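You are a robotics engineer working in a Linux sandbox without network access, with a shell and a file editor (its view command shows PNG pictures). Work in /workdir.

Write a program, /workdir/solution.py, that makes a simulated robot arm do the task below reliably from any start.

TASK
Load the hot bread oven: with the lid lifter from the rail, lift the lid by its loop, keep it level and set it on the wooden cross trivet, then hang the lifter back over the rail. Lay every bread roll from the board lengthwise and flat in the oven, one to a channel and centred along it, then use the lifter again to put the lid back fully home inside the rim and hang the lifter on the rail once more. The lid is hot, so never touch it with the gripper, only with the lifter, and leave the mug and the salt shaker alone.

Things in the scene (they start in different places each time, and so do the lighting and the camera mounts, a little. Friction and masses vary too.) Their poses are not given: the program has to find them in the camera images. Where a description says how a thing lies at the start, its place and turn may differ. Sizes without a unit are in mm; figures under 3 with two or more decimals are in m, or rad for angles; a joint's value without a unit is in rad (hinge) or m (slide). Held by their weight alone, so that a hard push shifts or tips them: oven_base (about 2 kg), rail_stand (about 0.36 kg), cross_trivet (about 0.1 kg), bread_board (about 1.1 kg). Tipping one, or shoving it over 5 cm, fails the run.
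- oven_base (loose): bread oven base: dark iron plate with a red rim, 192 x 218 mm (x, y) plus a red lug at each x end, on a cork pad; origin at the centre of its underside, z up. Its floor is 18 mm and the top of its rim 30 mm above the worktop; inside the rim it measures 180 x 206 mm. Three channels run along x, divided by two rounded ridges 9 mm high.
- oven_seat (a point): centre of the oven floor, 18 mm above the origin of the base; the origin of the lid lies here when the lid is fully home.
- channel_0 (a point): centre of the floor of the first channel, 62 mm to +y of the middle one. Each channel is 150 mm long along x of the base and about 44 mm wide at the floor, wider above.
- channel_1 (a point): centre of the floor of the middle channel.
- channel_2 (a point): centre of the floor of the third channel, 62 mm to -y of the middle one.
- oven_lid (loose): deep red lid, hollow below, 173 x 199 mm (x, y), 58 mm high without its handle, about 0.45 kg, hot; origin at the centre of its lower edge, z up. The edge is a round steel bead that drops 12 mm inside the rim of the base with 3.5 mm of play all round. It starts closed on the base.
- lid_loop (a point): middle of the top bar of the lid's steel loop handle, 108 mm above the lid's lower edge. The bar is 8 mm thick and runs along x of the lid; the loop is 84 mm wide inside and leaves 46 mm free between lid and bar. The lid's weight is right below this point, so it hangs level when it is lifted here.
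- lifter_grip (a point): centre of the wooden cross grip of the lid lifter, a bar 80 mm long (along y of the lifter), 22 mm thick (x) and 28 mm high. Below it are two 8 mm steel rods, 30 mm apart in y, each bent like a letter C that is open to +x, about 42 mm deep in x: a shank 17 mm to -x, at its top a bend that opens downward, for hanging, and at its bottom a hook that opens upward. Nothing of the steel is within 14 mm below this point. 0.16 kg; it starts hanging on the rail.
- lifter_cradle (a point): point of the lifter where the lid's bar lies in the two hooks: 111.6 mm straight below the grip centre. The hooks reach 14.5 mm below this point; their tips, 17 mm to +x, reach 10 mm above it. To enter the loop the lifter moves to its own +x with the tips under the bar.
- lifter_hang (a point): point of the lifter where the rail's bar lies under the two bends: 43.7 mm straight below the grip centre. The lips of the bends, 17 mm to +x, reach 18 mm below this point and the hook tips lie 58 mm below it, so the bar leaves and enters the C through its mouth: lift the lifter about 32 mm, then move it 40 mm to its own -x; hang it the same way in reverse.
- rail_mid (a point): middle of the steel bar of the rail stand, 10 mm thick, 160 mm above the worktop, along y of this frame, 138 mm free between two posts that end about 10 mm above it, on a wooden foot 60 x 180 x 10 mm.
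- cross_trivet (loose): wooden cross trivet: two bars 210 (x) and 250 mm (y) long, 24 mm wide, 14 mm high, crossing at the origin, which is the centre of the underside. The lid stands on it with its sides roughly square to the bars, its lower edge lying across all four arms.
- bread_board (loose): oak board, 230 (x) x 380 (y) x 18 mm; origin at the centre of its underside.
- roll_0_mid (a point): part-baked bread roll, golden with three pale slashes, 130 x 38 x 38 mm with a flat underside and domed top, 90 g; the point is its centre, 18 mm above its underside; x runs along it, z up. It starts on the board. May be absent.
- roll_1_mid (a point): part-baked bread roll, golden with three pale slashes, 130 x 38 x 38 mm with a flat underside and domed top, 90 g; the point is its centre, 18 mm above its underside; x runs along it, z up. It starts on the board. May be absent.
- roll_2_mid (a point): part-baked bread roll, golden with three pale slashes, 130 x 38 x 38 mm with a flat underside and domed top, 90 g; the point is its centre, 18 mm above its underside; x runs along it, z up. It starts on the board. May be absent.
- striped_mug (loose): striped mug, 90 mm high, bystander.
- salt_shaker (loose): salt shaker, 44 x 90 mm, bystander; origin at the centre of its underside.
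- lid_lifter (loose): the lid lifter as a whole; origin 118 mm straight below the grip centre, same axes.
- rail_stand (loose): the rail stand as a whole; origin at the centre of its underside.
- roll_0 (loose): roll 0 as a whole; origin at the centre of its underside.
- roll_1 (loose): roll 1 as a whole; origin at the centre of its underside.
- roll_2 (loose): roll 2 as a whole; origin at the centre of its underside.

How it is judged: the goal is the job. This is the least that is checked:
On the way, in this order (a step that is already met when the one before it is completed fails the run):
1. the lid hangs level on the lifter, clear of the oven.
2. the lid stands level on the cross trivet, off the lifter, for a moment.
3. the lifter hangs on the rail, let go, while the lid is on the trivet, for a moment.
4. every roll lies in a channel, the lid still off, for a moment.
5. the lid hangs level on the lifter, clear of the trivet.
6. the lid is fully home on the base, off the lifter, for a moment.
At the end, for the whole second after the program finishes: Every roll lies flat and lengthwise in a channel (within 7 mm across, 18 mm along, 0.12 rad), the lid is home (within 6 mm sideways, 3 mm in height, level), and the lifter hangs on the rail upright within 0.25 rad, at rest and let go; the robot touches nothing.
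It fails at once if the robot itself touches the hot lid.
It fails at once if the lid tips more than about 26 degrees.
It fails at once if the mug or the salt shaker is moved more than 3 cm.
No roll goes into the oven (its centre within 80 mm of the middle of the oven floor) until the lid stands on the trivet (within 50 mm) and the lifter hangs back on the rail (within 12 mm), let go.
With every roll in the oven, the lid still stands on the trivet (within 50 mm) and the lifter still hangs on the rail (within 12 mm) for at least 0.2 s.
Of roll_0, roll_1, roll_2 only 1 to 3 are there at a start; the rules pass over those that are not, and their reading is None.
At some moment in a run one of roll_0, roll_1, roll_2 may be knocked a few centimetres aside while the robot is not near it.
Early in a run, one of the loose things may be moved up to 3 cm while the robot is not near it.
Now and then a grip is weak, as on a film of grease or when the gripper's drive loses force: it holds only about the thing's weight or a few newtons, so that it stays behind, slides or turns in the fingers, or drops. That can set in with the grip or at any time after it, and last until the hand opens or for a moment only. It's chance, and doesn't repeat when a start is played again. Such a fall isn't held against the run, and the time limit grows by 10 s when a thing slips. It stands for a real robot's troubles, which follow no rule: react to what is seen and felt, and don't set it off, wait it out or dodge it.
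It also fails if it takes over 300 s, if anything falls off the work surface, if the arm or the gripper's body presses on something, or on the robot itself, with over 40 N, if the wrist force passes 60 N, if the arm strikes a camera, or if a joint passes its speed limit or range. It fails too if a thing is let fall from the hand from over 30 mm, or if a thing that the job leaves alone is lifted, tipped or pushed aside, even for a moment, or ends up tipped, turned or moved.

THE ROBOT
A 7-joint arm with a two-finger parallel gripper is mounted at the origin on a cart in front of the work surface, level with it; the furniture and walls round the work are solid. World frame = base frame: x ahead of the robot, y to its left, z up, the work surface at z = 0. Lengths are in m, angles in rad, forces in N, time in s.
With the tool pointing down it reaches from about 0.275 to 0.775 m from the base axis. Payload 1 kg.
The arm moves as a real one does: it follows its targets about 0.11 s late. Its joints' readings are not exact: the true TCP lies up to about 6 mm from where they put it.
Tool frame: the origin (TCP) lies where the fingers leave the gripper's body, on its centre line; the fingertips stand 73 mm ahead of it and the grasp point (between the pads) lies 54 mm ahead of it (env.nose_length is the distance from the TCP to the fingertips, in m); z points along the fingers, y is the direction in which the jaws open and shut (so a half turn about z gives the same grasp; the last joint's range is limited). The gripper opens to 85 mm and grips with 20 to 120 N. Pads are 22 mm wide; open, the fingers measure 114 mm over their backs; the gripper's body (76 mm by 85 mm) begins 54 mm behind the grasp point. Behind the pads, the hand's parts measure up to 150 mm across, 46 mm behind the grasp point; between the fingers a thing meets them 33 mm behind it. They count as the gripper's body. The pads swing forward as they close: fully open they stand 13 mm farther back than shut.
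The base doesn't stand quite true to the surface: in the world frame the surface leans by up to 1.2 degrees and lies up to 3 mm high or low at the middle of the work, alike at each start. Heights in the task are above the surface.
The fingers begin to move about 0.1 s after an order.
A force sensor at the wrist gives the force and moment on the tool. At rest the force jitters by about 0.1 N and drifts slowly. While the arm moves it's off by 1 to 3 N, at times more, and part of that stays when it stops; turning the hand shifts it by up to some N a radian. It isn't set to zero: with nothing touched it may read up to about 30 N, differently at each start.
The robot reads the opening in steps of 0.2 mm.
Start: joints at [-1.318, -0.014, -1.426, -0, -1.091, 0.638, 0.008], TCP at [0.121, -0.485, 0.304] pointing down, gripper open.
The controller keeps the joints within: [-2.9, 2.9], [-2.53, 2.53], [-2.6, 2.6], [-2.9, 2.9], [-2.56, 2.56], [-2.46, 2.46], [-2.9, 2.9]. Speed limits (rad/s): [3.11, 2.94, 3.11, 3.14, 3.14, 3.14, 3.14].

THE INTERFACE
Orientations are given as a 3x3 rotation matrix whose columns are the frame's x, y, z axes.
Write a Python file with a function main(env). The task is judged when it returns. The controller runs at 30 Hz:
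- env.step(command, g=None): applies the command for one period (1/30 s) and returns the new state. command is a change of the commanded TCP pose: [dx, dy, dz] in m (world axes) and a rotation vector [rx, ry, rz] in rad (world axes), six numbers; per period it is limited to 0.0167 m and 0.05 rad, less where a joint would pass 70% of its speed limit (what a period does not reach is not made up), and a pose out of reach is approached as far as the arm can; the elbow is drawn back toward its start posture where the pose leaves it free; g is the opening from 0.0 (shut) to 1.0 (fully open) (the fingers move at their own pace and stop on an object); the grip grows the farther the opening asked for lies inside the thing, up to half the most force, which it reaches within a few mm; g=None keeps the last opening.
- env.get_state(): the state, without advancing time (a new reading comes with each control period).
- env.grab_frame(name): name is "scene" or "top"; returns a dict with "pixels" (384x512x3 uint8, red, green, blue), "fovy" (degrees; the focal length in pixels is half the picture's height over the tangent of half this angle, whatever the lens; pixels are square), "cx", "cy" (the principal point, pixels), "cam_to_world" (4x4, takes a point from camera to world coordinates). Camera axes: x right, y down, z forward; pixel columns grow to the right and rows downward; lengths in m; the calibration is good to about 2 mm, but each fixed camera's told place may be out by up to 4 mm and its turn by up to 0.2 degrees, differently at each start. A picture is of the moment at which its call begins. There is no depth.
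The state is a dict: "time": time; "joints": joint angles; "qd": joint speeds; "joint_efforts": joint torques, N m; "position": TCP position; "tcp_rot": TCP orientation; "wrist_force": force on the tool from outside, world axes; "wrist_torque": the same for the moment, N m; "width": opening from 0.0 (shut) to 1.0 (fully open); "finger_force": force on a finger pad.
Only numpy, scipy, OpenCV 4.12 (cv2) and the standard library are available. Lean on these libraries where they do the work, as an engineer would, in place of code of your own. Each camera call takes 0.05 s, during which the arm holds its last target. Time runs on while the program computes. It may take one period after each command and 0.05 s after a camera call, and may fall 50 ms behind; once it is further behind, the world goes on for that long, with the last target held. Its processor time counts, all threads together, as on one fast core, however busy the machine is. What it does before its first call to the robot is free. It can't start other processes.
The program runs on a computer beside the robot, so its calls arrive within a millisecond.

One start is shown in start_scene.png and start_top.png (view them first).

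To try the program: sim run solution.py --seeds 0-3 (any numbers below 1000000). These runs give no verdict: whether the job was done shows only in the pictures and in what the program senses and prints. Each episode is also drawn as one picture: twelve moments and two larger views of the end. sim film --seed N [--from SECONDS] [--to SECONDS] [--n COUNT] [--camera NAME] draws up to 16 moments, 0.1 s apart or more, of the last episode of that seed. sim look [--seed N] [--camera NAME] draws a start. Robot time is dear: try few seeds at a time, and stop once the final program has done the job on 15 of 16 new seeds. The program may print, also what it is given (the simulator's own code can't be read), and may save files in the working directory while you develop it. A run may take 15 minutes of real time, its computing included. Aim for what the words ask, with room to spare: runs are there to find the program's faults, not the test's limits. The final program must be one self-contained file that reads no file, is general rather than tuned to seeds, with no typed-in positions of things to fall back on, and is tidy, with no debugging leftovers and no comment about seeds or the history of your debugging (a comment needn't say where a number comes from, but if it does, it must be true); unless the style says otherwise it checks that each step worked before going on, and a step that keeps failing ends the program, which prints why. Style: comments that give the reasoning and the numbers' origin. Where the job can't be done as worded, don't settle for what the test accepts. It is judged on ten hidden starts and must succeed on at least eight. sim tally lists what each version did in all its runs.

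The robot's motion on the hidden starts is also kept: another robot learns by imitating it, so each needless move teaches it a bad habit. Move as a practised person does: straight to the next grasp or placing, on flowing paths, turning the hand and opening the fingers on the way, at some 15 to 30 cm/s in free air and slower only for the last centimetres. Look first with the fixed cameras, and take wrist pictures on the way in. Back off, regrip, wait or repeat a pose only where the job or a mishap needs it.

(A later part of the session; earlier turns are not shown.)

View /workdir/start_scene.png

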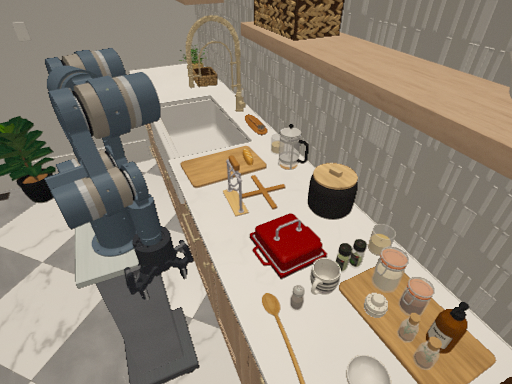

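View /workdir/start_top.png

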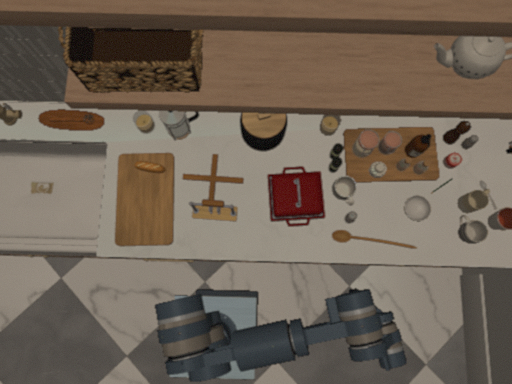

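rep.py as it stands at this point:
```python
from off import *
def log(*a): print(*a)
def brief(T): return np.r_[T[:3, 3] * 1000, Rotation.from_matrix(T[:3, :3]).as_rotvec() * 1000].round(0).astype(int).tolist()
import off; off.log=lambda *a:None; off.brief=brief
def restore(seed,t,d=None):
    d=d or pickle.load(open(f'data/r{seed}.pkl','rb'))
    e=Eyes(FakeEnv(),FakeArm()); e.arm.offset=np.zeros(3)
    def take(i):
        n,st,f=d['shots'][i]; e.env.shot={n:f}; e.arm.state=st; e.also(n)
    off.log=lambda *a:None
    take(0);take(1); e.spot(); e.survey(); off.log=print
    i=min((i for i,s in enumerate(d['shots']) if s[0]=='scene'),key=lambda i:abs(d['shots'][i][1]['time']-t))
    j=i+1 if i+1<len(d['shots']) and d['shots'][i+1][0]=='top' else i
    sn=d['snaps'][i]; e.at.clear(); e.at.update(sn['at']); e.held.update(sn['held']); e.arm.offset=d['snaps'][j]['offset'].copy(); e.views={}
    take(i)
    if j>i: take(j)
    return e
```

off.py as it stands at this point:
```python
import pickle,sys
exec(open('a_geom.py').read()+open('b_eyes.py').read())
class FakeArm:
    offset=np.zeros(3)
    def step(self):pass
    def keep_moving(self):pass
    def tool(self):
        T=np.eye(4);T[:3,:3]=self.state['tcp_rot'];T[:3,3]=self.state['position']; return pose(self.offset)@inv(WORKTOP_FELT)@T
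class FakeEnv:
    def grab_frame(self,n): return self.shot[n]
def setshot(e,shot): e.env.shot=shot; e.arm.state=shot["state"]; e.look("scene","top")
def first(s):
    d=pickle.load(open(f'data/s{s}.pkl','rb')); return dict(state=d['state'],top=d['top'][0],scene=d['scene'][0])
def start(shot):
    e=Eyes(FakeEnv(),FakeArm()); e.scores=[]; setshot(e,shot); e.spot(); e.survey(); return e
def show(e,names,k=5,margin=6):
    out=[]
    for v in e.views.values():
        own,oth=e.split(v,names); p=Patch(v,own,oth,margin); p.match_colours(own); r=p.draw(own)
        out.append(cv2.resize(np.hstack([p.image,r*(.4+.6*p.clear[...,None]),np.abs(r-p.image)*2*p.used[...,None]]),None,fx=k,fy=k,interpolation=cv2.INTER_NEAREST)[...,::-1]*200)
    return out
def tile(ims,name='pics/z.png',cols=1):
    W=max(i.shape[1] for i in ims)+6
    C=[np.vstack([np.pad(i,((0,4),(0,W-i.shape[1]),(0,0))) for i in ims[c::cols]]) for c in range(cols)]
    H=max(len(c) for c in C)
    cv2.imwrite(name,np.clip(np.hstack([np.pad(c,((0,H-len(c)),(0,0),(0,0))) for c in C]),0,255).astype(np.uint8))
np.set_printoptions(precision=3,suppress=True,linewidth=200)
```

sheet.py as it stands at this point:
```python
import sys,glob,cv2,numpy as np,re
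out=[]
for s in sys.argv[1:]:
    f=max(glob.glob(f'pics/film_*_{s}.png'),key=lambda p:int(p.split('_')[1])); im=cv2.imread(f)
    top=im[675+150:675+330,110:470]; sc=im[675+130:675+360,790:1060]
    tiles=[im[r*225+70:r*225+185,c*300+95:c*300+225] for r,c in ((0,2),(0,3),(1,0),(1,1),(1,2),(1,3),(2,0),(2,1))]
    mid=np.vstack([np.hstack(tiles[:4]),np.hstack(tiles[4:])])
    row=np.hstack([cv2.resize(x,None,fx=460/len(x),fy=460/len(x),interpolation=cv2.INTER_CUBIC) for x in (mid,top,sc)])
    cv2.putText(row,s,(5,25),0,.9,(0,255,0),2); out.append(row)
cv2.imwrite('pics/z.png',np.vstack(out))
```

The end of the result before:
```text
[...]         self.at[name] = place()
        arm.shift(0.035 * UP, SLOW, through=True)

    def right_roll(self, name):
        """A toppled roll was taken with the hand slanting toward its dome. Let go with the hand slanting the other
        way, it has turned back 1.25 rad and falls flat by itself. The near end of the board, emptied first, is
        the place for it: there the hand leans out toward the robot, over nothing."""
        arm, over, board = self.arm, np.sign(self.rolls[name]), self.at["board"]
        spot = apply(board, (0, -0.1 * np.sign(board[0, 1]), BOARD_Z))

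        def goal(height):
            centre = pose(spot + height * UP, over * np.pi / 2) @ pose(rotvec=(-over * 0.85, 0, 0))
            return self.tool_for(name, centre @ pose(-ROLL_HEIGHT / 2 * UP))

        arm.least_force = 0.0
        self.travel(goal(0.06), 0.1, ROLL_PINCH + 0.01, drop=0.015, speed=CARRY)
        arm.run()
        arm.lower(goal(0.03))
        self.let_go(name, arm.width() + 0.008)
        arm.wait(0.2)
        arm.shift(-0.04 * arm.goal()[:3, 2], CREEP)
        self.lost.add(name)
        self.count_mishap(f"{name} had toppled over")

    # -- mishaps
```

```bash
cd /workdir; export OMP_NUM_THREADS=1; grep -hE "follow_lifter_on_rail|lifter on rail" all.log | grep -oE "rail -?[0-9.]+" | awk '{print $2}' | sort -n | head -20 | tr '\n' ' '; python3 - <<'E'
from rep import *
import off
off.print=lambda *a:None
for s in ('100','101','102','7','b1','b4','3'):
    d=pickle.load(open(f'data/r{s}.pkl','rb')); out=[]
    for i,(n,st,f) in enumerate(d['shots']):
        if n=='scene' and 'lid' in d['snaps'][i]['held']:
            e=restore(0,st['time'],d); e.held.pop('lifter')
            for views in (dict(e.views),{'scene':e.views['scene']}):
                e.views=views; e.at['lifter']=e.at['rail']@pose((0,0,RAIL_Z+HANG),np.pi); out.append(round(float(e.follow_lifter_on_rail()),2))
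    print(s,out)
E
```

```text
-2.44 -1.66 -1.58 -0.86 -0.79 -0.7 0.38 0.38 0.39 0.41 0.41 0.41 0.45 0.45 0.46 0.46 0.46 0.46 0.47 0.47 100 [-1.09, -0.61, -0.91, -0.87, -0.78, -0.73, -1.83, -1.49]
101 [-1.13, -0.99, -0.76, -0.81, -0.6, -0.62, -0.96, -0.8]
102 [-1.5, -1.03, -0.49, -0.4, -0.41, -0.52, -1.43, -1.09]
7 [-2.59, -2.3, -1.93, -1.86, -1.54, -1.44, -2.61, -2.05]
b1 [-1.95, -1.26, -1.3, -1.19, -0.89, -0.79, -2.26, -1.87]
b4 [-0.53, -0.44, -1.22, -1.35, -1.06, -1.11, -1.26, -0.92]
3 [-1.64, -0.96, -0.78, -0.73]
```

```bash
cd /workdir; export OMP_NUM_THREADS=1; python3 - <<'E'
s=open('d_job.py').read()
assert s.count('follow_lifter_on_rail() < SEEN')==3
s=s.replace('follow_lifter_on_rail() < SEEN','follow_lifter_on_rail() < LIFTER_SEEN')
s=s.replace('''        if score > 0.5:
            return score''','''        if score > SEEN:
            return score''')
s=s.replace('''FIRM = 25 ''','''LIFTER_SEEN = 0.1       # its thin rods keep the lifter's score as low as 0.37; an empty rail gave -0.4 at most
FIRM = 25 ''')
s=s.replace('# a lid drawn in the right place scores 0.8 or more','# a lid drawn in the right place scores about 0.8 or more')
open('d_job.py','w').write(s)
s=open('b_eyes.py').read()
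s=s.replace("things in plain view score about 0.5 to 0.95, absent ones about 0 or less","things in plain view score about 0.4 to 0.95, absent ones about 0 or less")
open('b_eyes.py','w').write(s)
E
cat a_geom.py b_eyes.py c_arm.py d_job.py > solution.py; python3 -m pyflakes solution.py; awk 'length>120' solution.py; md5sum solution.py; sim run solution.py --seeds 300-303 | tee final.log; python3 sheet.py 300 301 302 303
```

View /workdir/pics/z.png

```text
1299dbec05da5d0427995482f00957db  solution.py
seed 300: ran (42.55 s)
  peaks (forces smoothed over 0.04 s; joint_speed as a share of its limit): {'wrist_N': 18.26, 'joint_speed': 0.57}
  printed:
    At 18.4 s: the grip went weak.
    Done.
      roll0 in channel 1: -5 mm along, 0 mm across, -0.02 rad askew
      lid home: 0 mm from the middle
      lifter on the rail: 0.01 rad from upright
seed 301: ran (40.22 s)
  peaks (forces smoothed over 0.04 s; joint_speed as a share of its limit): {'wrist_N': 22.14, 'joint_speed': 0.62}
  printed:
    Done.
      roll0 in channel 1: -2 mm along, 1 mm across, -0.00 rad askew
      lid home: 0 mm from the middle
      lifter on the rail: 0.05 rad from upright
seed 302: ran (39.82 s)
  peaks (forces smoothed over 0.04 s; joint_speed as a share of its limit): {'wrist_N': 18.03, 'joint_speed': 0.58}
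  printed:
    Done.
      roll0 in channel 1: -4 mm along, 1 mm across, -0.01 rad askew
      lid home: 1 mm from the middle
      lifter on the rail: 0.01 rad from upright
seed 303: ran (58.45 s)
  peaks (forces smoothed over 0.04 s; joint_speed as a share of its limit): {'wrist_N': 24.15, 'joint_speed': 0.58}
  printed:
    At 40.9 s: the grip went weak.
    Done.
      roll0 in channel 0: -5 mm along, -1 mm across, -0.02 rad askew
      roll1 in channel 2: -5 mm along, -1 mm across, -0.02 rad askew
      roll2 in channel 1: -4 mm along, -1 mm across, -0.01 rad askew
      lid home: 1 mm from the middle
      lifter on the rail: 0.03 rad from upright
seed 300 drawn, picture: /workdir/pics/film_112_300.png
seed 301 drawn, picture: /workdir/pics/film_112_301.png
seed 302 drawn, picture: /workdir/pics/film_112_302.png
seed 303 drawn, picture: /workdir/pics/film_112_303.png
4 run
```

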